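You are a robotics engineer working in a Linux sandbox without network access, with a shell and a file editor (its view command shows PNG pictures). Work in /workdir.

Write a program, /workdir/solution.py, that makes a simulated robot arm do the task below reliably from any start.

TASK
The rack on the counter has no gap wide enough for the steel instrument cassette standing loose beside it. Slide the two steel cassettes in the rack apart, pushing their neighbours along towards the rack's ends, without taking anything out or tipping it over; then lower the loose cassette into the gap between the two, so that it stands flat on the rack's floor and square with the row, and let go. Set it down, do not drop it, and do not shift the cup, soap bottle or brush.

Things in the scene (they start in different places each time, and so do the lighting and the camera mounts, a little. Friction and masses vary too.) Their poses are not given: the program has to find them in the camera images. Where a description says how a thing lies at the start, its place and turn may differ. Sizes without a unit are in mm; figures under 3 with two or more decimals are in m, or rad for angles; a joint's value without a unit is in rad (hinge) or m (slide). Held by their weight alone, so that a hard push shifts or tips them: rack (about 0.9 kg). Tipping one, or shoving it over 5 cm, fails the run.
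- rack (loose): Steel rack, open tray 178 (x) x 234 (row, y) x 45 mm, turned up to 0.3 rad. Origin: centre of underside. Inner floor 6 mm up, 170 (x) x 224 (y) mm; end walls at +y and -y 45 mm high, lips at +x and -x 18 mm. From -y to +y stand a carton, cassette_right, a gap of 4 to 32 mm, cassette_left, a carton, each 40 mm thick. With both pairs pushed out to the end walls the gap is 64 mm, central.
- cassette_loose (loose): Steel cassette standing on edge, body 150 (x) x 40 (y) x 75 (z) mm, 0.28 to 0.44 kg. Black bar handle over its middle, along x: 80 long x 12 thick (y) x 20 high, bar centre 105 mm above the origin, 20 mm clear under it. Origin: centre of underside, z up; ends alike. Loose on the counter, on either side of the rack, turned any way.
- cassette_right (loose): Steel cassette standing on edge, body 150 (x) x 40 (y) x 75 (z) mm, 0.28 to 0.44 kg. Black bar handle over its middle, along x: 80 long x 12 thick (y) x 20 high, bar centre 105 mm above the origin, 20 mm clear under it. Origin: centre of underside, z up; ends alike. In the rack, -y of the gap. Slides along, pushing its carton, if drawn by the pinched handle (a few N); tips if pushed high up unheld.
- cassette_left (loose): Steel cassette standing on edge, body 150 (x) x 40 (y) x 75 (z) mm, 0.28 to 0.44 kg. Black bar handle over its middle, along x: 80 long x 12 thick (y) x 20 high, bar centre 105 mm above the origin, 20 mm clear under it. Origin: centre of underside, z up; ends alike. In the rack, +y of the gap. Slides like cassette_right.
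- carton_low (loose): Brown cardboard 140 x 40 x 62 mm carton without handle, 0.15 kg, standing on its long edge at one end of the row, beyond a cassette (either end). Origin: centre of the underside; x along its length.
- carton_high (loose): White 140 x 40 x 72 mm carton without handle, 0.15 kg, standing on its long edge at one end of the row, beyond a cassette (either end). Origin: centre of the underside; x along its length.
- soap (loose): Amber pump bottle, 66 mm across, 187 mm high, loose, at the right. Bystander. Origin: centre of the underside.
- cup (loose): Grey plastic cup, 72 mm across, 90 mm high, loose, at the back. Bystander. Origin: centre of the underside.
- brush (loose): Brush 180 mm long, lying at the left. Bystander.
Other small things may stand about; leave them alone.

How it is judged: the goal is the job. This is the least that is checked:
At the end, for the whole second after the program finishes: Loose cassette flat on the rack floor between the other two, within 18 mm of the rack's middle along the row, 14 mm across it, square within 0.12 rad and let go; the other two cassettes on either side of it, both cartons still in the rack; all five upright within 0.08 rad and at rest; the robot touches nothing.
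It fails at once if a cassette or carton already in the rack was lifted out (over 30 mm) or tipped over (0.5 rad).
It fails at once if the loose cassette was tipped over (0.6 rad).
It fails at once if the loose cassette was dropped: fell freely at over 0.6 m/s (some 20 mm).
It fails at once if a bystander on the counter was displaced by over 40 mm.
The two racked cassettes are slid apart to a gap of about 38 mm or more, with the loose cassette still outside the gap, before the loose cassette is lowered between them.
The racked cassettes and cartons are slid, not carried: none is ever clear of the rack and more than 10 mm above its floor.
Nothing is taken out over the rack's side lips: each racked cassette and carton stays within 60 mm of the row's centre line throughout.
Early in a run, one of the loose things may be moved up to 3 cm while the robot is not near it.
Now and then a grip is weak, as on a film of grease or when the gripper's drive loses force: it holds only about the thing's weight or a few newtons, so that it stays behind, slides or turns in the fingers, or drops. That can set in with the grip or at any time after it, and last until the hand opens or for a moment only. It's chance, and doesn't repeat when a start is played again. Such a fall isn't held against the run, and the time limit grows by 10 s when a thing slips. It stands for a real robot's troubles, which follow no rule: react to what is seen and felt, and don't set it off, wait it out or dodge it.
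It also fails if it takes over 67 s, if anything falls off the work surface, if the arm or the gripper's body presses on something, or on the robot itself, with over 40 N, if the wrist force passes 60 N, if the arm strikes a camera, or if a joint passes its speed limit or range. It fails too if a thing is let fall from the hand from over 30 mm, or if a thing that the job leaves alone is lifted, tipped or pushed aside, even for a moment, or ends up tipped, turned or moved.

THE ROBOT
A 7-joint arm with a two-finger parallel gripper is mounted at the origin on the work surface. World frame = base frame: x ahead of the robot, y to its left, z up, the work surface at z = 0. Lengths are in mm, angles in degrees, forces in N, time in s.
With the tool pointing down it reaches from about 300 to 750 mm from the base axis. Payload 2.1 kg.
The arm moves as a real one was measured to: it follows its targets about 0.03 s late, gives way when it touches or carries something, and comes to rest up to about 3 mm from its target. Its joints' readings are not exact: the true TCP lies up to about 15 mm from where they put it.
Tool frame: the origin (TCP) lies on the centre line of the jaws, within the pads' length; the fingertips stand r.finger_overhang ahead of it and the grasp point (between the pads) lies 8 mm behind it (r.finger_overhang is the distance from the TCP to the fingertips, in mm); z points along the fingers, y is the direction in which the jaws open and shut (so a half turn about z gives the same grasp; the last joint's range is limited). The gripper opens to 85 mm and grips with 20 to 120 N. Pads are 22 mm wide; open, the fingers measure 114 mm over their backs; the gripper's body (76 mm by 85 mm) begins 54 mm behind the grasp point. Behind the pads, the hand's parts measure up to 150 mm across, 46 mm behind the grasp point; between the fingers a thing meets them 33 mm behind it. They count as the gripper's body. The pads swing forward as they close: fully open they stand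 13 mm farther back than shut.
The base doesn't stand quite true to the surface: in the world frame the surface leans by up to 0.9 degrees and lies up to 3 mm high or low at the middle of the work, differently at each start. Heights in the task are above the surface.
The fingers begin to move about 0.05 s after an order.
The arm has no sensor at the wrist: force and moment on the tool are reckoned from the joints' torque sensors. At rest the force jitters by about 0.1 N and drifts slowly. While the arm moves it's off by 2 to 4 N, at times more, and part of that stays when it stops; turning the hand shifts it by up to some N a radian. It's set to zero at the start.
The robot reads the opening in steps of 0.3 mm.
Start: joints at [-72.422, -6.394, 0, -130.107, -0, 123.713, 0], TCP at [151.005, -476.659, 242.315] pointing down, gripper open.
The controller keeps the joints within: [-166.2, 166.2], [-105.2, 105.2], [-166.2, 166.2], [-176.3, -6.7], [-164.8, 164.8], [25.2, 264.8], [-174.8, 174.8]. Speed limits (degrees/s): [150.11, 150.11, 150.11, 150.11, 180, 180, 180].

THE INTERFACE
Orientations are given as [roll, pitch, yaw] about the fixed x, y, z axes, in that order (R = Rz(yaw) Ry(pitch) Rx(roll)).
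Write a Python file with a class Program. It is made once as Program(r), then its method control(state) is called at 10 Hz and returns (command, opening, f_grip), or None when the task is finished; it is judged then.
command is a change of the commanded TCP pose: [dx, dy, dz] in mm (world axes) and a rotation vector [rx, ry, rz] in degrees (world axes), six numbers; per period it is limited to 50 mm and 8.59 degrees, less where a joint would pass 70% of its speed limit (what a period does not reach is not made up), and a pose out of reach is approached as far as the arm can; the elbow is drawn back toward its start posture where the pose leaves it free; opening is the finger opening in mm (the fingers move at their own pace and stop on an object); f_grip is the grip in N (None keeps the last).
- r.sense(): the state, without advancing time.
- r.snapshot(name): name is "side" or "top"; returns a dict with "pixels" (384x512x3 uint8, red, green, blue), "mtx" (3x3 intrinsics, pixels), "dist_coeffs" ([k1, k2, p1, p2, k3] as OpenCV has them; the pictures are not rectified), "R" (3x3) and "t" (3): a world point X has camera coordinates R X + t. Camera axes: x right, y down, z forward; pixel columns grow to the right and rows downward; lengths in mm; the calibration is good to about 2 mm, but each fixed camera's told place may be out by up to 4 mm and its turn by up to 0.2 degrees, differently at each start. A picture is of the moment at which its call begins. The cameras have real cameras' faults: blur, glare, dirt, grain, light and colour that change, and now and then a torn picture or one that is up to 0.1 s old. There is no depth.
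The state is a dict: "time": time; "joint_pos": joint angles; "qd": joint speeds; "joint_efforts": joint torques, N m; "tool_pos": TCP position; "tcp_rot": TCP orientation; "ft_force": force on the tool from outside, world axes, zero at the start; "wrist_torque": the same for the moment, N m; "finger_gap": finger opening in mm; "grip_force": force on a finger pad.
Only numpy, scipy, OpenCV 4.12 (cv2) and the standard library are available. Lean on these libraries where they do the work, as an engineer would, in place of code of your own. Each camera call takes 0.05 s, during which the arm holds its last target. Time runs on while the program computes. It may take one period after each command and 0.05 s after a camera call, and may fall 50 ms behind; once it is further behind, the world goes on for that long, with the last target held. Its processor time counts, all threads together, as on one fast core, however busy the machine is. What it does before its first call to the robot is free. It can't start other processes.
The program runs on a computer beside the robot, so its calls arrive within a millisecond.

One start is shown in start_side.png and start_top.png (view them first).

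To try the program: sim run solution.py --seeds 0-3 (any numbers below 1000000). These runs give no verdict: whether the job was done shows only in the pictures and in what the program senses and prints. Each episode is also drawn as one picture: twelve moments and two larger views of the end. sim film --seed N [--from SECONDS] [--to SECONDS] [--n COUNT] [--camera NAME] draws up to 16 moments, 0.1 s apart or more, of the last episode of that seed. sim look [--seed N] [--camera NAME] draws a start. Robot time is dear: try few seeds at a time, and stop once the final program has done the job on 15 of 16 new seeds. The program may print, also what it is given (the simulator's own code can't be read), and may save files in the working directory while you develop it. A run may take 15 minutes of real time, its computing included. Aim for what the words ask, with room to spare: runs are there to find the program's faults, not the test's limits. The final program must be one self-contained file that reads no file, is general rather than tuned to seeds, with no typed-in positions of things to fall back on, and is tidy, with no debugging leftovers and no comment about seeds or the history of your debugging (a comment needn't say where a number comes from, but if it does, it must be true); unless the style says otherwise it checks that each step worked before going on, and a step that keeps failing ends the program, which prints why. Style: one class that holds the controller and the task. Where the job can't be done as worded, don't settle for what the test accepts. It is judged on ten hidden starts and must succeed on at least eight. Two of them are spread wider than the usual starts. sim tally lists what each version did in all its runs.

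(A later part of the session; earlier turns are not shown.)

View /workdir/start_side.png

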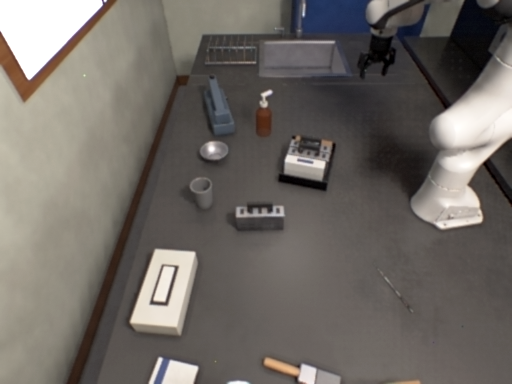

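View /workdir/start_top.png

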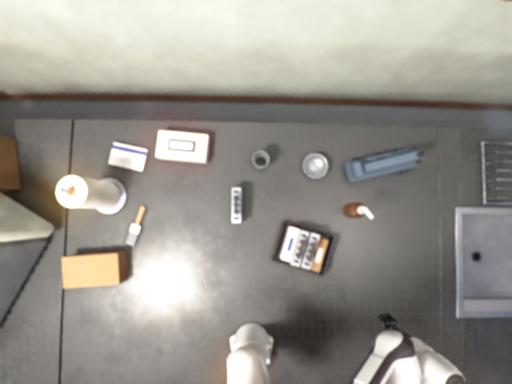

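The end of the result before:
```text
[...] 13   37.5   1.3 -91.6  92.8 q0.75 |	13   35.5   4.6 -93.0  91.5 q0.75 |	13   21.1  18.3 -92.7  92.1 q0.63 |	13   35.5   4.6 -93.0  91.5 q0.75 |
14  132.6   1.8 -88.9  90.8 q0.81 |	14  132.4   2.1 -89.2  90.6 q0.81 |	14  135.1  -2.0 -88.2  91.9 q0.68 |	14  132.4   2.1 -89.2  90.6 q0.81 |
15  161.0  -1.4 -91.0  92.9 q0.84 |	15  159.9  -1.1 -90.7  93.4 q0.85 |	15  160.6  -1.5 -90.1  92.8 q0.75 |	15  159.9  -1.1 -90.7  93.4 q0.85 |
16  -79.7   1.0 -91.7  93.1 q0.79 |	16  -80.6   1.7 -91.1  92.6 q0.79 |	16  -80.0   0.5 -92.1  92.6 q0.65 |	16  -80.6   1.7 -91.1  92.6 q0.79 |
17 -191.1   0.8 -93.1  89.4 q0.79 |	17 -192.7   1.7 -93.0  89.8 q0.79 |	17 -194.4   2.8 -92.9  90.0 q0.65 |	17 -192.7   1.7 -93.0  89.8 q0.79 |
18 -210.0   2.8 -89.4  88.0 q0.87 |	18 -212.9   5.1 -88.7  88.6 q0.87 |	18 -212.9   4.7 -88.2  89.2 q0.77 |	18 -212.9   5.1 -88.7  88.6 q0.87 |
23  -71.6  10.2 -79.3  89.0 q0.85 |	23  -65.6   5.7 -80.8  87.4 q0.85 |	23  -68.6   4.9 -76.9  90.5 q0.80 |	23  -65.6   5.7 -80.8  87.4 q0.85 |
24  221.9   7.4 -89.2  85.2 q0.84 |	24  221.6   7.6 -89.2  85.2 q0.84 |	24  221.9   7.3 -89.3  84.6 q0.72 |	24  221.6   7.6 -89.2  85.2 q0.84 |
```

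```bash
cd /workdir; cat > t8.py <<'E'
import os; os.environ['OPENBLAS_NUM_THREADS']='1'
import pickle,glob,sys,time
import matplotlib; matplotlib.use('Agg'); import matplotlib.pyplot as P
E
python3 t8.py; cat > t8.py <<'E'
import os; os.environ['OPENBLAS_NUM_THREADS']='1'
import pickle,glob,sys,time
src=open('part1.py').read()
src=src.replace('box(centre, size, RACK, RACK_WALL, RACK)) for','box(centre, size, *((24,RACK_WALL,26) if size[0]>100 else (25,26,26)))) for') if len(sys.argv)>1 else src
exec(src);DEBUG=lambda *a,**k:0
np.set_printoptions(precision=1,suppress=True,linewidth=200)
for n,k in ((24,0),(24,1),(7,0),(18,0)):
    L=pickle.load(open('logs/%03d.pkl'%n,'rb'));e=[e for e in L['ev'] if e[1][0]=='look'][k];r=e[1][2];V=e[2]['views']
    model,_,_=rack_problem(V,r.kinds);v=np.r_[r.centre[:2],r.yaw,0,0,r.side_shift,r.row.ravel()]
    for i in (0,1):
        rp=comparison(V[i],*model(v,i),10,LENS_BLUR)[0];o=[]
        for a in range(-16,9,2): v[4]=a;o.append(100*np.log(1-rp(*model(v,i))))
        v[4]=0;print(n,k,i,np.array(o)-min(o))
print(np.arange(-16,9,2))
E
python3 t8.py; python3 t8.py a
```

```text
24 0 0 [16.8 14.6 13.1 11.6 10.   8.2  6.4  5.   0.   2.1 13.9 29.4 43.3]
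24 0 1 [6.6 4.1 1.3 0.  0.7 2.2 3.5 4.5 4.9 5.2 5.3 5.3 5.3]
24 1 0 [15.1 14.  13.  12.  11.5 11.2 10.9  4.9  0.   3.7 14.1 26.4 69.5]
24 1 1 [4.3 3.5 1.8 0.4 0.  0.3 1.2 2.  2.4 2.7 2.9 3.  2.9]
7 0 0 [12.1  5.4  4.7  4.2  3.4  2.3  1.   0.1  0.   0.6  2.   4.   6.5]
7 0 1 [142.4 132.3 118.1 100.   77.6  50.8  24.9   5.1   0.   11.7  33.8  57.1  79.6]
18 0 0 [ 3.4  1.4  0.4  0.   0.5  1.3  2.3  3.6  4.9  6.4  7.9  9.5 10.9]
18 0 1 [91.8 84.8 74.3 61.7 46.  29.4 14.2  2.7  0.   6.  17.7 33.2 47.7]
[-16 -14 -12 -10  -8  -6  -4  -2   0   2   4   6   8]
24 0 0 [18.7 15.4 12.8 10.8  8.8  6.4  4.7  4.2  0.   1.1 11.1 25.3 39.8]
24 0 1 [8.2 4.8 0.9 0.  1.9 3.4 3.4 3.2 3.3 4.3 5.6 6.4 6.7]
24 1 0 [14.1 12.8 12.3 12.3 11.4  9.9  7.5  2.9  0.   4.1 14.3 26.9 60.6]
24 1 1 [4.1 3.5 1.8 0.5 0.1 0.  0.1 0.3 0.6 1.1 1.4 1.6 1.7]
7 0 0 [13.2  8.   7.2  6.2  4.6  2.8  1.   0.   0.4  2.   4.4  7.1  9.8]
7 0 1 [131.3 114.4  91.8  63.   31.5   7.    0.    1.6  11.   25.1  43.4  62.8  84.8]
18 0 0 [ 3.7  1.3  0.4  0.   0.5  0.8  1.2  2.   3.5  5.2  7.5  9.6 11.3]
18 0 1 [84.4 72.6 57.4 40.8 23.5 10.8  2.2  0.   3.3 10.8 20.6 33.7 47.1]
[-16 -14 -12 -10  -8  -6  -4  -2   0   2   4   6   8]
Traceback (most recent call last):
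  File "/workdir/t8.py", line 3, in <module>
    import matplotlib; matplotlib.use('Agg'); import matplotlib.pyplot as P
    ^^^^^^^^^^^^^^^^^
ModuleNotFoundError: No module named 'matplotlib'
```

```bash
cd /workdir; cat > t9.py <<'E'
import os; os.environ['OPENBLAS_NUM_THREADS']='1'
import pickle,glob,sys,time
src=open('part1.py').read();m=sys.argv[1]
if 'a' in m: src=src.replace('box(centre, size, RACK, RACK_WALL, RACK)) for','box(centre, size, *((24,RACK_WALL,26) if size[0]>100 else (25,26,26)))) for')
exec(src);DEBUG=lambda *a,**k:0
np.set_printoptions(precision=1,suppress=True,linewidth=200)
A=np.arange(-16,13,1.)
def curve(V,r):
    model,_,_=rack_problem(V,r.kinds);v=np.r_[r.centre[:2],r.yaw,0,0,r.side_shift,r.row.ravel()];O=[]
    for i in (0,1):
        im=V[i].image
        if 'g' in m: im=80*np.log(1+im/15)
        if 'c' in m:
            u=project(V[i],[r.centre])[0].astype(int);lv=np.median(im[u[1]-55:u[1]+55,u[0]-55:u[0]+55]);im=np.minimum(im/lv*100,130)
        W=SimpleNamespace(image=im.astype(np.float32),lens=V[i].lens)
        rp,mf=comparison(W,*model(v,i),10,LENS_BLUR);o=[]
        for a in A: v[4]=a;o.append(100*np.log(1-rp(*model(v,i))))
        v[4]=0;O.append(np.array(o)-min(o))
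    return A[O[0].argmin()],A[O[1].argmin()],A[(O[0]+O[1]).argmin()]
for n in [0,1]+list(range(7,19))+[23,24]:
    L=pickle.load(open('logs/%03d.pkl'%n,'rb'))
    print('%2d'%n,*['(%3d %3d)%3d'%curve(e[2]['views'],e[1][2]) for e in [e for e in L['ev'] if e[1][0]=='look'][:2]],'|')
E
for m in g c ac ag; do python3 t9.py $m > a_$m & done; wait; paste a_g a_c a_ac a_ag
```

```text
 0 ( -7  -1) -2 (  2  -1)  1 |	 0 ( -7   1) -1 (  3   1)  1 |	 0 ( -9  -3) -4 (  4  -2) -1 |	 0 ( -4  -3) -4 (  4  -2) -2 |
 1 (-16   0)  0 (-15   0)  0 |	 1 (-16   0)  0 (-15   1)  1 |	 1 (-16  -1) -1 (-16  -1) -1 |	 1 (  0  -1) -1 (-16  -1) -1 |
 7 ( -2   1)  0 (  0   0)  0 |	 7 ( -2   1)  1 (  0   1)  1 |	 7 ( -3  -4) -3 (  0  -4) -3 |	 7 ( -3  -4) -4 (  0  -4) -3 |
 8 (  4  -1)  0 (  5   0)  0 |	 8 (  4   0)  0 (  5   0)  0 |	 8 (  2  -2) -1 ( -6   1)  0 |	 8 (  1  -2) -2 ( -7   0)  0 |
 9 ( -2   2)  1 (-13  -1) -1 |	 9 ( -2   2)  1 (-10   0)  0 |	 9 (  1   2)  2 (-12  -1) -1 |	 9 (  0   2)  2 (-12  -1) -1 |
10 ( -5   0)  0 ( -2   0)  0 |	10 ( -4   1)  1 ( -1   1)  1 |	10 ( -5  -2) -2 ( -1  -3) -2 |	10 ( -4  -1) -2 ( -2  -3) -3 |
11 ( -7   0) -1 (  1   1)  1 |	11 ( -7   0)  0 (  1   1)  1 |	11 ( -8  -3) -3 (  0  -2)  0 |	11 ( -7  -3) -3 (  0  -2)  0 |
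12 ( -3   0)  0 ( -8  -1) -1 |	12 ( -3   0)  0 ( -8  -1) -1 |	12 ( -3  -1) -1 ( -7   0)  0 |	12 ( -3  -1) -1 ( -7   0) -1 |
13 (  7  -1)  0 ( 11  -1) -1 |	13 (  7   0)  0 ( 11  -1) -1 |	13 (  7  -2) -2 ( 11   1) -1 |	13 (  6  -2) -2 ( 11   0) -1 |
14 ( -1  -2) -1 ( -1  -1) -1 |	14 ( -3  -2) -2 ( -2  -1) -1 |	14 ( -2  -3) -3 ( -4   1) -1 |	14 ( -1  -3) -1 ( -1   1) -1 |
15 (  1   0)  0 ( -1   0)  0 |	15 (  1   0)  0 ( -1   0)  0 |	15 (  3  -1) -1 ( -5   0)  0 |	15 (  2  -1) -1 ( -7   0)  0 |
16 ( -1   1)  0 (-16  -1) -1 |	16 ( -1   2)  1 (-16   0)  0 |	16 ( -8  -1) -1 (-10  -2) -2 |	16 ( -8  -1) -1 (-10  -3) -3 |
17 ( -1  -1) -1 (  7  -3) -1 |	17 ( -1  -1) -1 (  7  -2)  1 |	17 ( -1  -3) -3 (  7  -3) -2 |	17 (  3  -3) -1 (  7  -4) -2 |
18 (-10   0)  0 (  1   0)  1 |	18 (-10   1)  1 (  7   2)  2 |	18 (-10  -2) -3 (  0  -1) -1 |	18 (-10  -3) -3 (  0  -2) -2 |
23 ( -1  -3) -1 ( -1  -3) -2 |	23 ( -1  12) -1 ( -2  -3) -2 |	23 (  4  12)  4 ( -2  -3) -2 |	23 (  4  -6)  4 ( -2  -4) -2 |
24 (  0 -10) -9 ( -1  -9) -8 |	24 ( -1 -10) -9 ( -3  -9) -8 |	24 ( -1 -11) -1 ( -3  -6) -5 |	24 ( -1 -11) -1 ( -1  -9) -3 |
```

```bash
cd /workdir; python3 - <<'E'
def rep(s,a,b):
    assert s.count(a)==1,a
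    return s.replace(a,b)
def span(s,a,b,new):
    i=s.index(a);j=s.index(b,i);return s[:i]+new+s[j:]
s=open('part1.py').read()
s=span(s,'def refine_rack','def find_rack','''def seat_walls(views, model, values, step):
    """The parameters with the rack shifted along its row to where its walls fit best. The walls
    are dark, so the pictures are compared on a logarithmic scale of brightness."""
    play = END_STOP + 43
    first, last = values[8], values[-2]
    places = np.arange(min(last - play, first + play - step), first + play + step / 2, step)
    toned = [SimpleNamespace(image=80 * np.log1p(view.image / 15), lens=view.lens) for view in views]
    return best_trial(toned, model, [np.r_[values[:4], along, values[5:]] for along in places], 12)


def refine_rack(views, kinds, values):
    model, prior, read = rack_problem(views, kinds)
    steps = np.r_[0, 0, 0.015, 1.5, 1.5, 0.4, 0.4, [1.5, 1.5, 0.02] * len(kinds)]
    values, quality = fit(views, model, values, steps, prior, [(4, 1.0, 3), (4, LENS_BLUR, 3)])
    return SimpleNamespace(**vars(read(seat_walls(views, model, values, 1.5))), quality=np.mean(quality))


''')
s=span(s,'    play = max(32','\n\ndef find_filled','''    return refine_rack(views, rough.kinds, seat_walls(views, model, values, 4.0))
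''')
open('part1.py','w').write(s)
s=open('part2.py').read()
s=rep(s,'''        self.slid = {}                 # row index: where along the row the hand left that cassette
''','''        self.last_slide = None         # (row index, side, where the hand left the handle, the rack's centre)
''')
s=span(s,'    def learn_drift','    # ---','''    def learn_from_slide(self, rack):
        """Correct the hand's aim by how far the cassette slid last stands from where the hand left
        it. If the rack came along, that cassette is at its end stop, wherever the walls seem to be."""
        index, side, left_at, old_centre = self.last_slide
        self.last_slide = None
        along_row = turn(rack.yaw)[:, 1]
        miss = (handle_in(rack, *rack.row[index, :2]) - left_at) @ along_row + side    # it lags about 1 mm
        self.drift = self.drift + np.clip(0.8 * miss, -8, 8) * along_row
        if side * (rack.centre - old_centre) @ along_row > 4.5:
            error = rack.row[index, 1] - side * (END_STOP - 1)
            rack.centre += error * along_row
            rack.row[:, 1] -= error

''')
s=rep(s,'''                self.slid[index] = along + side * (distance - to_go)
''','''                left_at = handle_in(rack, across, along + side * (distance - to_go))
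                self.last_slide = (index, side, left_at, rack.centre)
''')
s=rep(s,'''            self.learn_drift(rack)
''','''            if self.last_slide:
                self.learn_from_slide(rack)
''')
open('part2.py','w').write(s)
E
python3 t7.py 0; cat > t10.py <<'E'
from vl import *
import glob,time
for f in sorted(glob.glob('data/g*.pkl')):
    d=pickle.load(open(f,'rb'));V=[make_view(d[n][:3]) for n in('top','side')];t=time.process_time();r=find_rack(V);print(r.centre[:2],r.row[:,1],'%.2f %.2f'%(r.quality,time.process_time()-t),find_loose(V,r).centre[:2])
E
python3 t10.py; cat part1.py part2.py dbg.py > dev.py; sim run dev.py --seeds 102| grep -v -e ' moved ' -e ' held ' -e printed -e ' seen ' -e hover -e pinch -e touch
```

```text
 0 -168.7  -1.6 -90.0  92.0 q0.87 |
 1  203.1   1.9 -90.8  90.5 q0.79 |
 7 -230.5   3.3 -89.8  87.5 q0.88 |
 8  196.7   4.6 -84.8  92.0 q0.86 |
 9  174.9   1.3 -88.5  92.0 q0.84 |
10 -193.2   5.4 -91.9  87.5 q0.89 |
11 -168.2   3.2 -90.2  90.5 q0.84 |
12   94.2  -0.3 -89.6  93.5 q0.90 |
13   38.5  -0.7 -90.8  93.5 q0.75 |
14  131.4   3.3 -89.2  90.5 q0.81 |
15  161.1  -2.3 -90.5  93.5 q0.84 |
16  -79.9   1.4 -91.7  93.5 q0.78 |
17 -191.8   1.9 -93.4  89.0 q0.79 |
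18 -210.7   4.0 -89.9  87.5 q0.87 |
23  -71.7   8.6 -77.7  90.5 q0.86 |
24  215.1   5.6 -80.8  93.5 q0.83 |
[454.65 202.95] [-78.08 -33.44  30.09  72.5 ] 0.78 1.01 [580.   -73.25]
[ 610.75 -168.92] [-70.33 -26.49  27.87  69.5 ] 0.88 0.92 [462.59 233.76]
[467.06 196.88] [-69.32 -25.35  34.76  77.  ] 0.87 0.98 [550.52 -96.74]
[546.82 174.96] [-70.76 -27.19  30.19  72.5 ] 0.82 0.99 [ 631.84 -175.87]
[ 519.45 -231.39] [-71.91 -27.68  32.41  75.5 ] 0.88 0.79 [664.72 122.42]
[ 520.31 -192.9 ] [-76.27 -32.51  30.45  72.5 ] 0.89 0.78 [457.18 194.47]
[524.73  94.12] [-79.16 -36.13  32.4   75.5 ] 0.91 0.86 [ 652.72 -255.12]
[421.4  131.17] [-78.53 -34.66  31.14  74.  ] 0.85 0.94 [ 577.94 -125.71]
[ 595.94 -168.39] [-76.1  -32.57  27.65  72.5 ] 0.86 0.90 [517.22 110.31]
[490.57 -79.83] [-76.19 -29.67  36.26  80.  ] 0.81 0.85 [633.15 154.23]
[ 523.6  -191.96] [-80.64 -37.02  27.15  69.5 ] 0.78 0.85 [513.48 231.81]
[561.77 161.31] [-70.7  -26.36  32.61  75.5 ] 0.84 0.99 [ 612.13 -108.27]
[ 546.82 -210.89] [-78.   -33.48  30.31  74.  ] 0.88 0.83 [533.96  97.25]
[497.18  40.  ] [-78.98 -35.58  21.18  63.5 ] 0.85 1.02 [ 462.39 -175.67]
[573.55 -73.06] [-75.22 -31.48  19.45  62.  ] 0.81 0.87 [488.2  167.85]
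[ 611.55 -223.68] [-72.62 -29.3   25.52  68.  ] 0.79 0.95 [492.72  16.74]
seed 102: ran (36.24 s, 2.49 s of it while the program computed)
  peaks (forces smoothed over 0.04 s; joint_speed as a share of its limit): {'wrist_N': 7.35, 'joint_speed': 0.8}
    2.7 hand [-6.57  5.74  0.  ] 0.670 [ 430.5 -115.5  235. ]
    4.5 hand [-4.85 -5.07  0.  ] 0.566 [360.5 262.5 235. ]
    5.7 look rack centre=[493.07 215.1    0.  ] yaw=-0.116 row=[-1.8   1.66  4.13  0.34] [-80.86 -37.04  31.85  77.  ] [-0.  0.  0.  0.] side_shift=[ 0.51 -2.28] quality=0.846
    5.7 drift [0. 0. 0.]
      6.0 s  the gap is 29 mm; widening it
    12.1 slid 13.963 0.241 1.160 [ -1.3  -13.66  -0.19] 10.920 expect [488.84 164.49 121.  ]
    16.7 slid 19.150 0.206 4.377 [ 1.64 18.88  0.48] 10.920 expect [503.04 265.08 121.  ]
    19.0 look rack centre=[494.09 213.56   0.  ] yaw=-0.113 row=[-2.87  1.13  2.89 -0.38] [-88.34 -46.13  50.56  93.5 ] [ 0.    0.   -0.    0.01] side_shift=[ 0.55 -2.05] quality=0.833
    19.0 drift [-0.06 -0.51  0.  ]
     19.3 s  the gap is 57 mm; fetching the loose cassette
    19.0 loose centre=[542.55 -53.09   0.  ] yaw=0.236 quality=0.806
    27.9 heldfit [1.8  4.12 0.   6.32] [np.float64(0.6982209012383866)]
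     31.9 s  lowered to 1.1 mm above the expected floor
    31.9 down 1.091 [ 0.18 -0.72  1.09] [-1.96 -1.38  3.17]
    34.4 filled 0.136 0.303
    34.4 look rack centre=[493.96 213.65   0.  ] yaw=-0.114 row=[-2.95  1.63  0.08  3.25 -0.33] [-88.02 -45.94   2.49  51.03  93.5 ] [-0.  0.  0. -0.  0.] side_shift=[ 0.64 -2.13] quality=0.829
    34.4 drift [-0.06 -0.51  0.  ]
     34.7 s  done; the cassette stands 2.5 mm along and 0.1 mm across from the middle, turned 0.00 rad
    log 25 [ -72.  -54.  -20. -172.   -7.  115.  -30.] [  39.   17.   32. -119.   42.  186.   35.]
seed 102 drawn, picture: /workdir/pics/film_51_102.png
1 run
```

```bash
cd /workdir; python3 mk.py; grep -c DEBUG solution.py; sim run solution.py --seeds 200-207 | grep -v -e printed -e drawn;  sim run solution.py --seeds 208-215 | grep -v -e printed -e drawn
```

```text
0
seed 200: ran (37.2 s, 2.55 s of it while the program computed)
  peaks (forces smoothed over 0.04 s; joint_speed as a share of its limit): {'wrist_N': 9.28, 'joint_speed': 0.59}
      6.2 s  the gap is 23 mm; widening it
     20.0 s  the gap is 59 mm; fetching the loose cassette
     32.8 s  lowered to -0.4 mm above the expected floor
     35.6 s  done; the cassette stands 1.3 mm along and -0.1 mm across from the middle, turned -0.00 rad
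seed 201: ran (37.08 s, 2.42 s of it while the program computed)
  peaks (forces smoothed over 0.04 s; joint_speed as a share of its limit): {'wrist_N': 9.4, 'joint_speed': 0.61}
      5.7 s  the gap is 24 mm; widening it
     20.1 s  the gap is 57 mm; fetching the loose cassette
     32.3 s  lowered to 0.9 mm above the expected floor
     35.5 s  done; the cassette stands 3.3 mm along and -3.8 mm across from the middle, turned -0.00 rad
seed 202: ran (37.43 s, 2.68 s of it while the program computed)
  peaks (forces smoothed over 0.04 s; joint_speed as a share of its limit): {'wrist_N': 11.21, 'joint_speed': 0.68}
      5.8 s  the gap is 22 mm; widening it
     19.5 s  the gap is 59 mm; fetching the loose cassette
     32.9 s  lowered to -0.6 mm above the expected floor
     35.8 s  done; the cassette stands 3.5 mm along and -1.3 mm across from the middle, turned -0.01 rad
seed 203: ran (39.67 s, 2.72 s of it while the program computed)
  peaks (forces smoothed over 0.04 s; joint_speed as a share of its limit): {'wrist_N': 11.04, 'joint_speed': 0.72}
      5.9 s  the gap is 19 mm; widening it
     19.5 s  the gap is 56 mm; fetching the loose cassette
     31.8 s  lowered to 14.9 mm above the expected floor
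     33.5 s  lowered to 9.4 mm above the expected floor
     35.1 s  lowered to -0.3 mm above the expected floor
     38.0 s  done; the cassette stands 4.0 mm along and 4.4 mm across from the middle, turned -0.00 rad
seed 204: ran (40.77 s, 2.82 s of it while the program computed)
  peaks (forces smoothed over 0.04 s; joint_speed as a share of its limit): {'wrist_N': 8.59, 'joint_speed': 0.74}
      8.2 s  the gap is 16 mm; widening it
     21.9 s  the gap is 58 mm; fetching the loose cassette
     36.2 s  lowered to -0.7 mm above the expected floor
     39.1 s  done; the cassette stands 1.8 mm along and -2.5 mm across from the middle, turned -0.00 rad
seed 205: ran (37.43 s, 2.68 s of it while the program computed)
  peaks (forces smoothed over 0.04 s; joint_speed as a share of its limit): {'wrist_N': 6.42, 'joint_speed': 0.6}
      5.9 s  the gap is 19 mm; widening it
     20.2 s  the gap is 58 mm; fetching the loose cassette
     32.7 s  lowered to 0.7 mm above the expected floor
     35.8 s  done; the cassette stands 2.8 mm along and -2.7 mm across from the middle, turned -0.01 rad
seed 206: ran (37.28 s, 2.62 s of it while the program computed)
  peaks (forces smoothed over 0.04 s; joint_speed as a share of its limit): {'wrist_N': 8.95, 'joint_speed': 0.63}
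      5.5 s  the gap is 19 mm; widening it
     20.0 s  the gap is 55 mm; fetching the loose cassette
     32.5 s  lowered to 1.4 mm above the expected floor
     35.7 s  done; the cassette stands 3.6 mm along and -3.1 mm across from the middle, turned -0.00 rad
seed 207: ran (36.98 s, 2.62 s of it while the program computed)
  peaks (forces smoothed over 0.04 s; joint_speed as a share of its limit): {'wrist_N': 5.92, 'joint_speed': 0.69}
      5.7 s  the gap is 14 mm; widening it
     19.3 s  the gap is 58 mm; fetching the loose cassette
     32.9 s  lowered to -0.2 mm above the expected floor
     35.4 s  done; the cassette stands 3.2 mm along and 0.1 mm across from the middle, turned 0.01 rad
8 run
seed 208: ran (40.03 s, 2.48 s of it while the program computed)
  peaks (forces smoothed over 0.04 s; joint_speed as a share of its limit): {'wrist_N': 7.05, 'joint_speed': 0.58}
      5.8 s  the gap is 23 mm; widening it
     19.9 s  the gap is 57 mm; fetching the loose cassette
     26.6 s  the grip weakened 12 mm up; putting the cassette down
     35.2 s  lowered to 1.3 mm above the expected floor
     38.4 s  done; the cassette stands 1.9 mm along and -2.2 mm across from the middle, turned -0.01 rad
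seed 209: ran (36.23 s, 2.58 s of it while the program computed)
  peaks (forces smoothed over 0.04 s; joint_speed as a share of its limit): {'wrist_N': 6.84, 'joint_speed': 0.57}
      6.4 s  the gap is 22 mm; widening it
     19.1 s  the gap is 61 mm; fetching the loose cassette
     32.0 s  lowered to -0.7 mm above the expected floor
     34.7 s  done; the cassette stands 1.2 mm along and -2.1 mm across from the middle, turned -0.01 rad
seed 210: ran (37.13 s, 2.58 s of it while the program computed)
  peaks (forces smoothed over 0.04 s; joint_speed as a share of its limit): {'wrist_N': 9.08, 'joint_speed': 0.62}
      5.7 s  the gap is 28 mm; widening it
     20.2 s  the gap is 58 mm; fetching the loose cassette
     32.3 s  lowered to 0.2 mm above the expected floor
     35.5 s  done; the cassette stands 0.2 mm along and -2.1 mm across from the middle, turned 0.00 rad
seed 211: ran (36.24 s, 2.59 s of it while the program computed)
  peaks (forces smoothed over 0.04 s; joint_speed as a share of its limit): {'wrist_N': 6.8, 'joint_speed': 0.61}
      5.7 s  the gap is 16 mm; widening it
     19.0 s  the gap is 58 mm; fetching the loose cassette
     31.8 s  lowered to 0.8 mm above the expected floor
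     34.7 s  done; the cassette stands 1.8 mm along and -1.1 mm across from the middle, turned -0.00 rad
seed 212: ran (38.13 s, 2.58 s of it while the program computed)
  peaks (forces smoothed over 0.04 s; joint_speed as a share of its limit): {'wrist_N': 9.62, 'joint_speed': 0.57}
      6.1 s  the gap is 11 mm; widening it
     11.5 s  the grip weakened while sliding; gripping afresh
     19.7 s  the gap is 55 mm; fetching the loose cassette
     33.8 s  lowered to -2.2 mm above the expected floor
     36.6 s  done; the cassette stands 0.4 mm along and -1.2 mm across from the middle, turned -0.00 rad
seed 213: ran (37.15 s, 2.5 s of it while the program computed)
  peaks (forces smoothed over 0.04 s; joint_speed as a share of its limit): {'wrist_N': 7.03, 'joint_speed': 0.56}
      5.8 s  the gap is 9 mm; widening it
     20.1 s  the gap is 58 mm; fetching the loose cassette
     32.7 s  lowered to -0.1 mm above the expected floor
     35.6 s  done; the cassette stands 3.5 mm along and -0.3 mm across from the middle, turned -0.00 rad
seed 214: ran (37.68 s, 2.83 s of it while the program computed)
  peaks (forces smoothed over 0.04 s; joint_speed as a share of its limit): {'wrist_N': 8.41, 'joint_speed': 0.78}
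      6.4 s  the gap is 16 mm; widening it
     19.6 s  the gap is 57 mm; fetching the loose cassette
     33.3 s  lowered to -0.3 mm above the expected floor
     36.0 s  done; the cassette stands 1.8 mm along and 0.3 mm across from the middle, turned 0.00 rad
seed 215: ran (37.46 s, 2.61 s of it while the program computed)
  peaks (forces smoothed over 0.04 s; joint_speed as a share of its limit): {'wrist_N': 6.52, 'joint_speed': 0.6}
      5.4 s  the gap is 26 mm; widening it
     19.3 s  the gap is 58 mm; fetching the loose cassette
     25.1 s  the grip weakened 3 mm up; putting the cassette down
     32.8 s  lowered to 1.4 mm above the expected floor
     35.9 s  done; the cassette stands 3.7 mm along and -0.8 mm across from the middle, turned -0.00 rad
8 run
```

```bash
cd /workdir; sim tally | tail -5; python3 -c "
import cv2,glob,numpy as np
T=[]
for s in range(200,216):
    im=cv2.imread(glob.glob(f'pics/film_*_{s}.png')[0]);c=cv2.resize(im[770:1040,790:1030],None,fx=2,fy=2,interpolation=cv2.INTER_CUBIC)
    cv2.putText(c,str(s),(5,25),0,.9,(0,255,255),2);T.append(c)
cv2.imwrite('v.png',np.vstack([np.hstack(T[i:i+4]) for i in range(0,16,4)]))"; sim film --seed 203 --from 27 --to 36 --n 12 --camera side
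```

View /workdir/v.png

```text
version 12, test_offset.py: 1 runs, on seeds 15; peak wrist force 10 N, highest fall 0 mm, largest shift of a thing to be left alone 0 mm
version 13, solution.py: 8 runs, on seeds 100-107; peak wrist force 12 N, highest fall 1 mm, largest shift of a thing to be left alone 0 mm
version 14, dev.py: 1 runs, on seeds 102; peak wrist force 17 N, highest fall 0 mm, largest shift of a thing to be left alone 0 mm
version 15, dev.py: 1 runs, on seeds 102; peak wrist force 7 N, highest fall 0 mm, largest shift of a thing to be left alone 0 mm
version 16, solution.py as it stands: 16 runs, on seeds 200-215; peak wrist force 11 N, highest fall 0 mm, largest shift of a thing to be left alone 0 mm
picture: /workdir/pics/part_1_203.png
```

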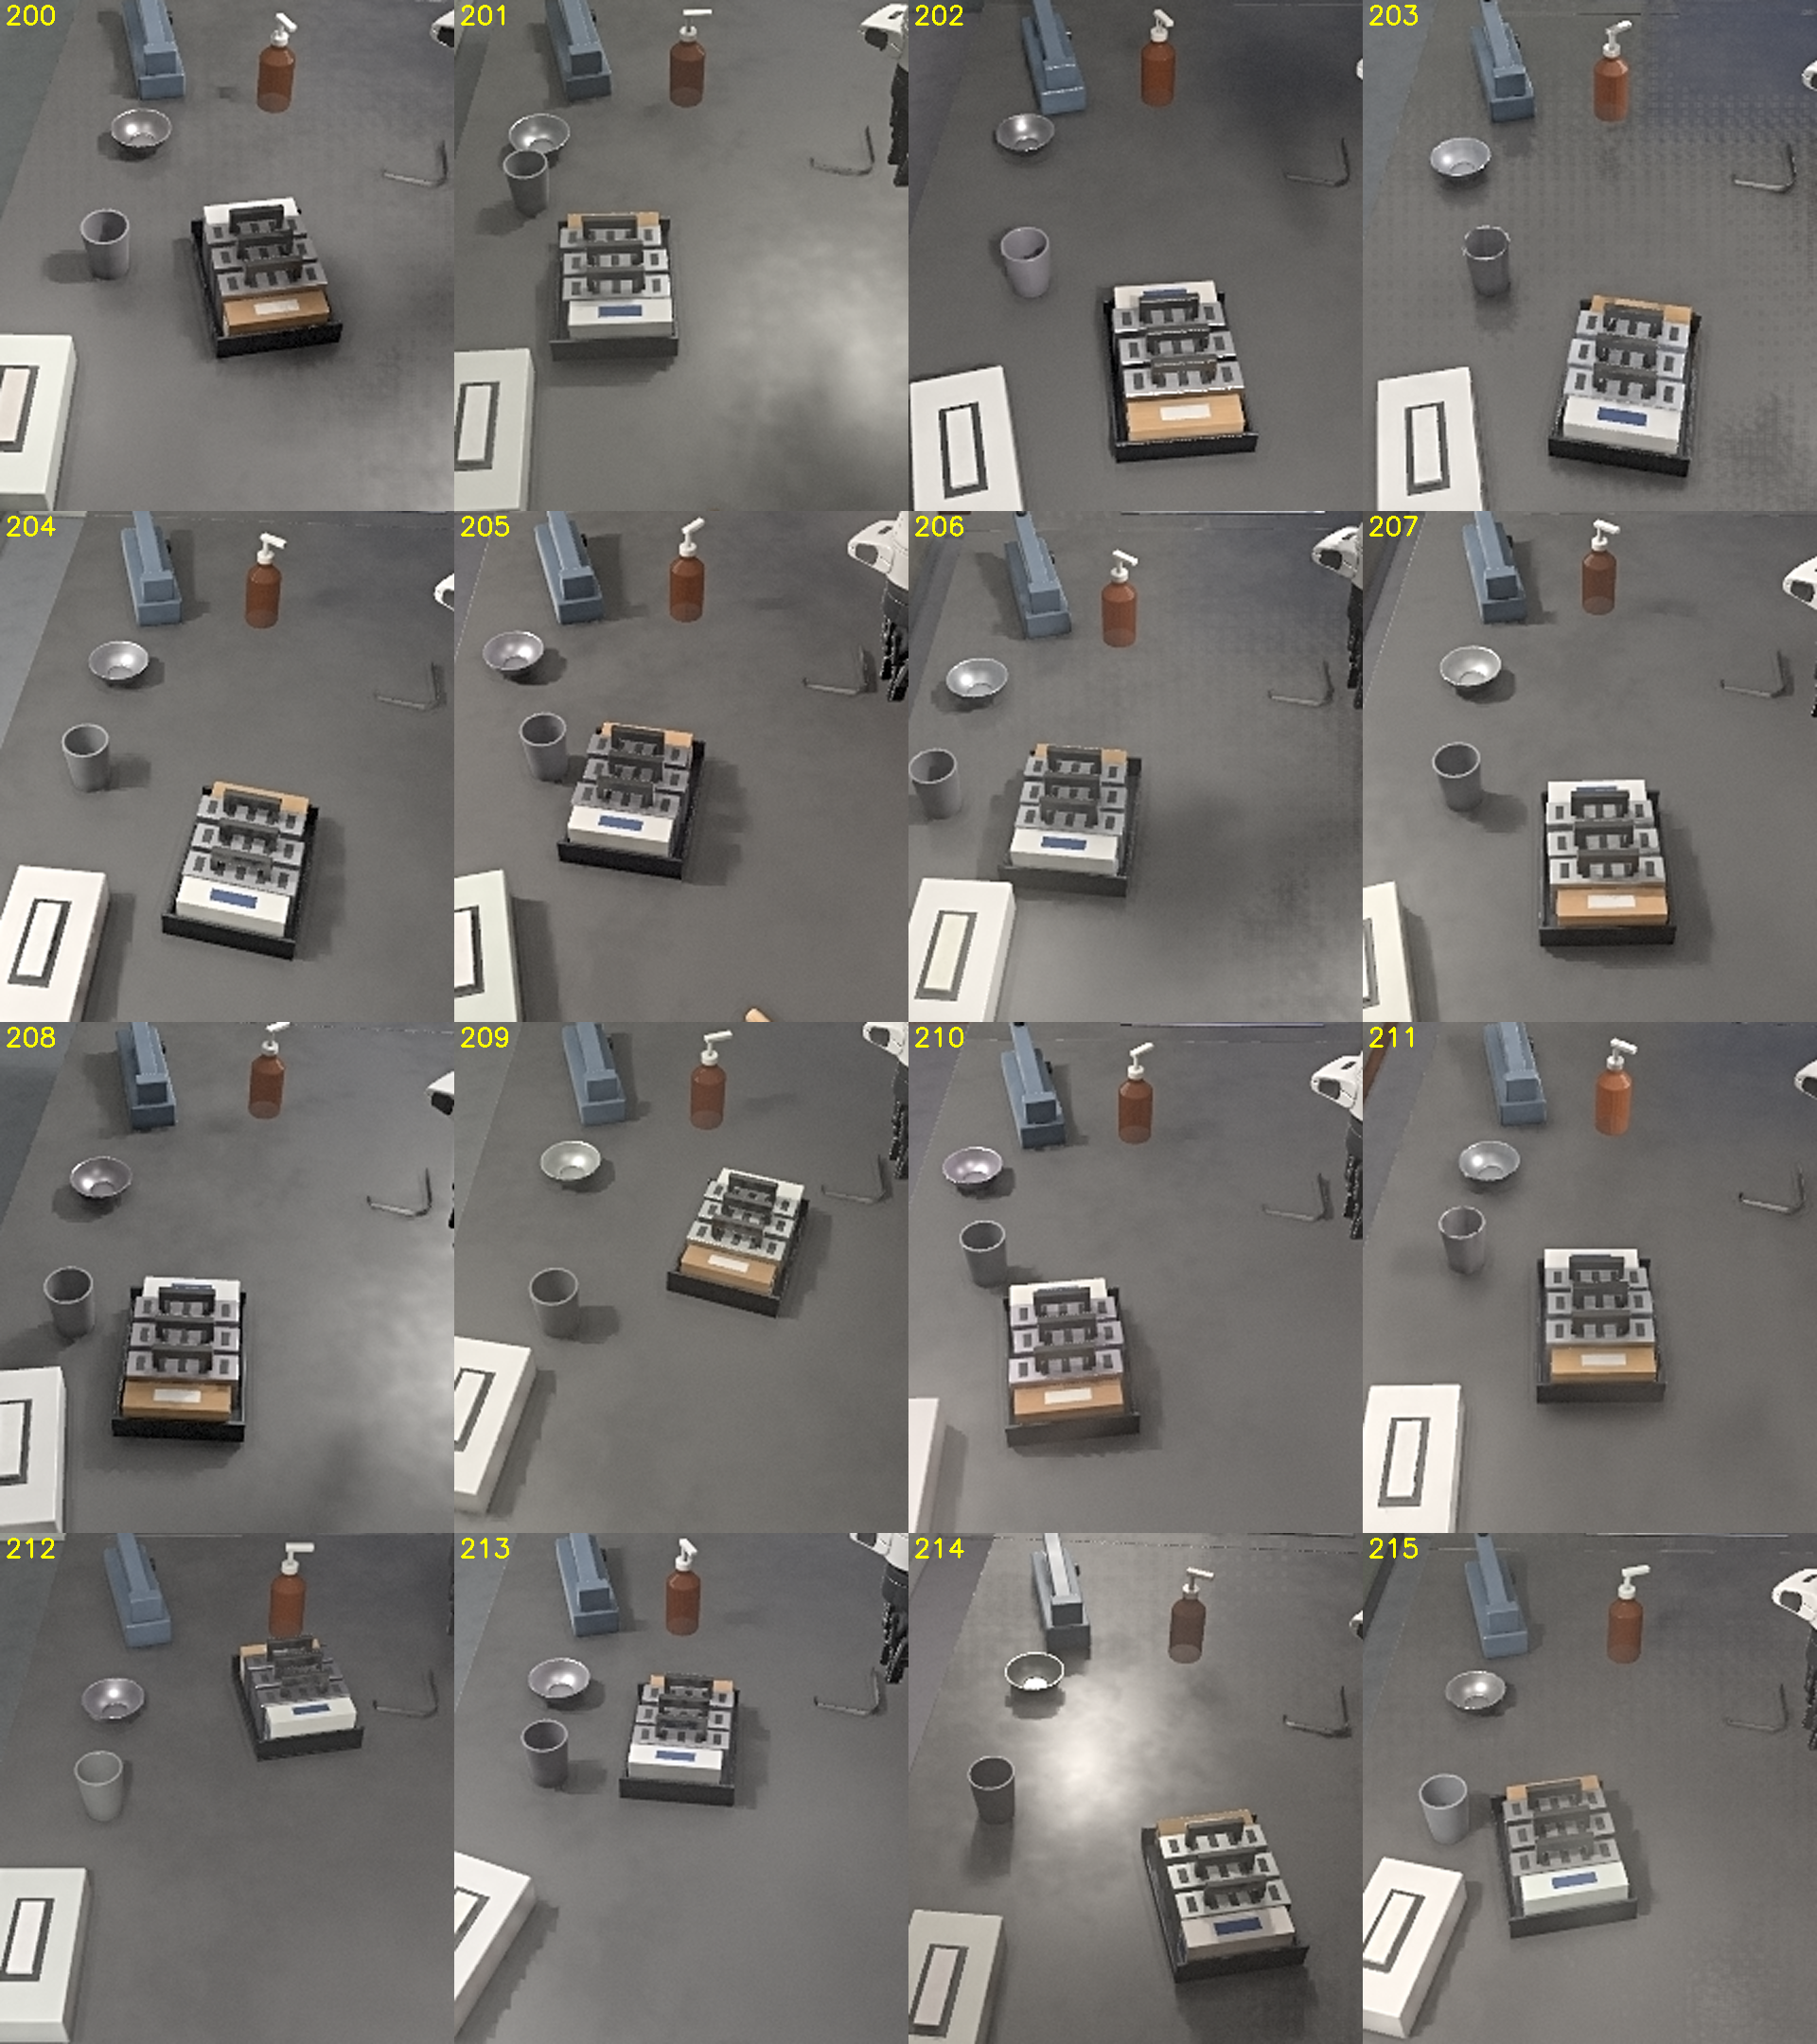

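View /workdir/pics/part_1_203.png

```bash
cd /workdir; sim tally | cut -c1-170; grep -n -i -e seed -e debug -e pickle -e 'open(' solution.py; grep -c '^class ' solution.py; wc -l solution.py
```

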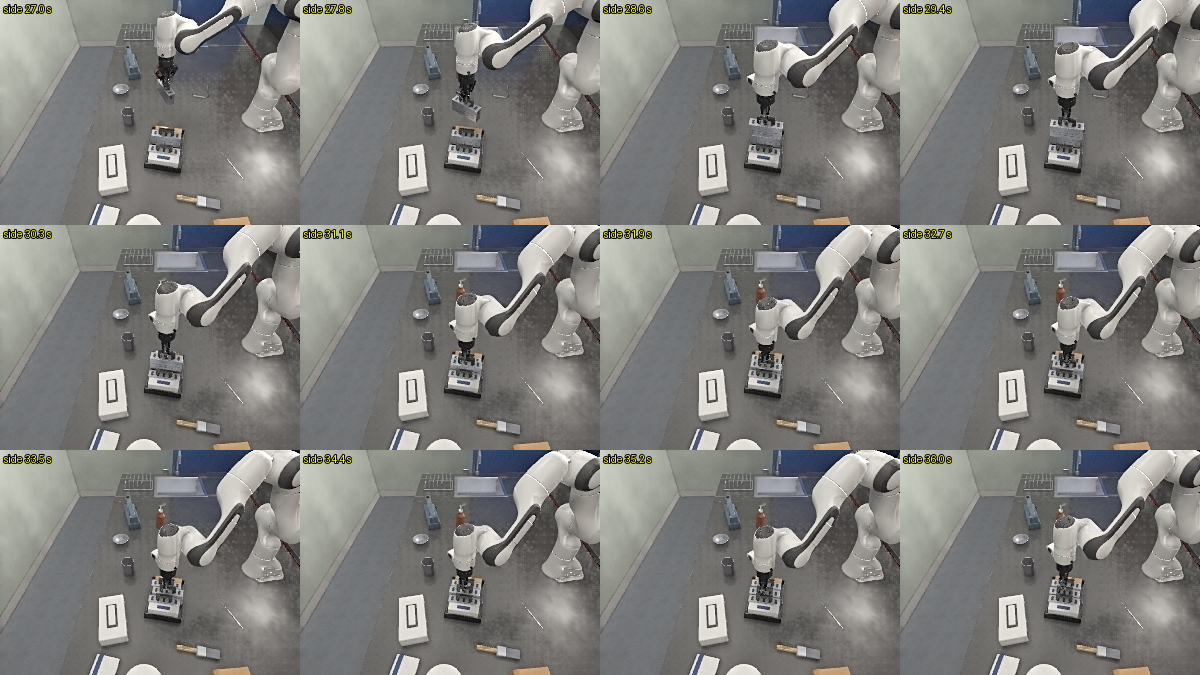

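```text
versions 1-4: 19 runs
version 5, dev.py: 6 runs, on seeds 2-7; peak wrist force 6 N, highest fall 0 mm, largest shift of a thing to be left alone 0 mm
version 6, dev.py: 5 runs, on seeds 2-4,6-7; peak wrist force 10 N, highest fall 10 mm, largest shift of a thing to be left alone 0 mm
version 7, dev.py: 6 runs, on seeds 8-13; peak wrist force 11 N, highest fall 0 mm, largest shift of a thing to be left alone 0 mm
version 8, test_transit.py: 1 runs, on seeds 12; peak wrist force 10 N, highest fall 0 mm, largest shift of a thing to be left alone 0 mm
version 9, test_lip.py: 1 runs, on seeds 10; peak wrist force 8 N, highest fall 1 mm, largest shift of a thing to be left alone 0 mm
version 10, test_offset.py: 1 runs, on seeds 15; peak wrist force 8 N, highest fall 0 mm, largest shift of a thing to be left alone 0 mm
version 11, test_lip.py: 1 runs, on seeds 10; peak wrist force 8 N, highest fall 0 mm, largest shift of a thing to be left alone 0 mm
version 12, test_offset.py: 1 runs, on seeds 15; peak wrist force 10 N, highest fall 0 mm, largest shift of a thing to be left alone 0 mm
version 13, solution.py: 8 runs, on seeds 100-107; peak wrist force 12 N, highest fall 1 mm, largest shift of a thing to be left alone 0 mm
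version 14, dev.py: 1 runs, on seeds 102; peak wrist force 17 N, highest fall 0 mm, largest shift of a thing to be left alone 0 mm
version 15, dev.py: 1 runs, on seeds 102; peak wrist force 7 N, highest fall 0 mm, largest shift of a thing to be left alone 0 mm
version 16, solution.py as it stands: 16 runs, on seeds 200-215; peak wrist force 11 N, highest fall 0 mm, largest shift of a thing to be left alone 0 mm
1
913 solution.py
```

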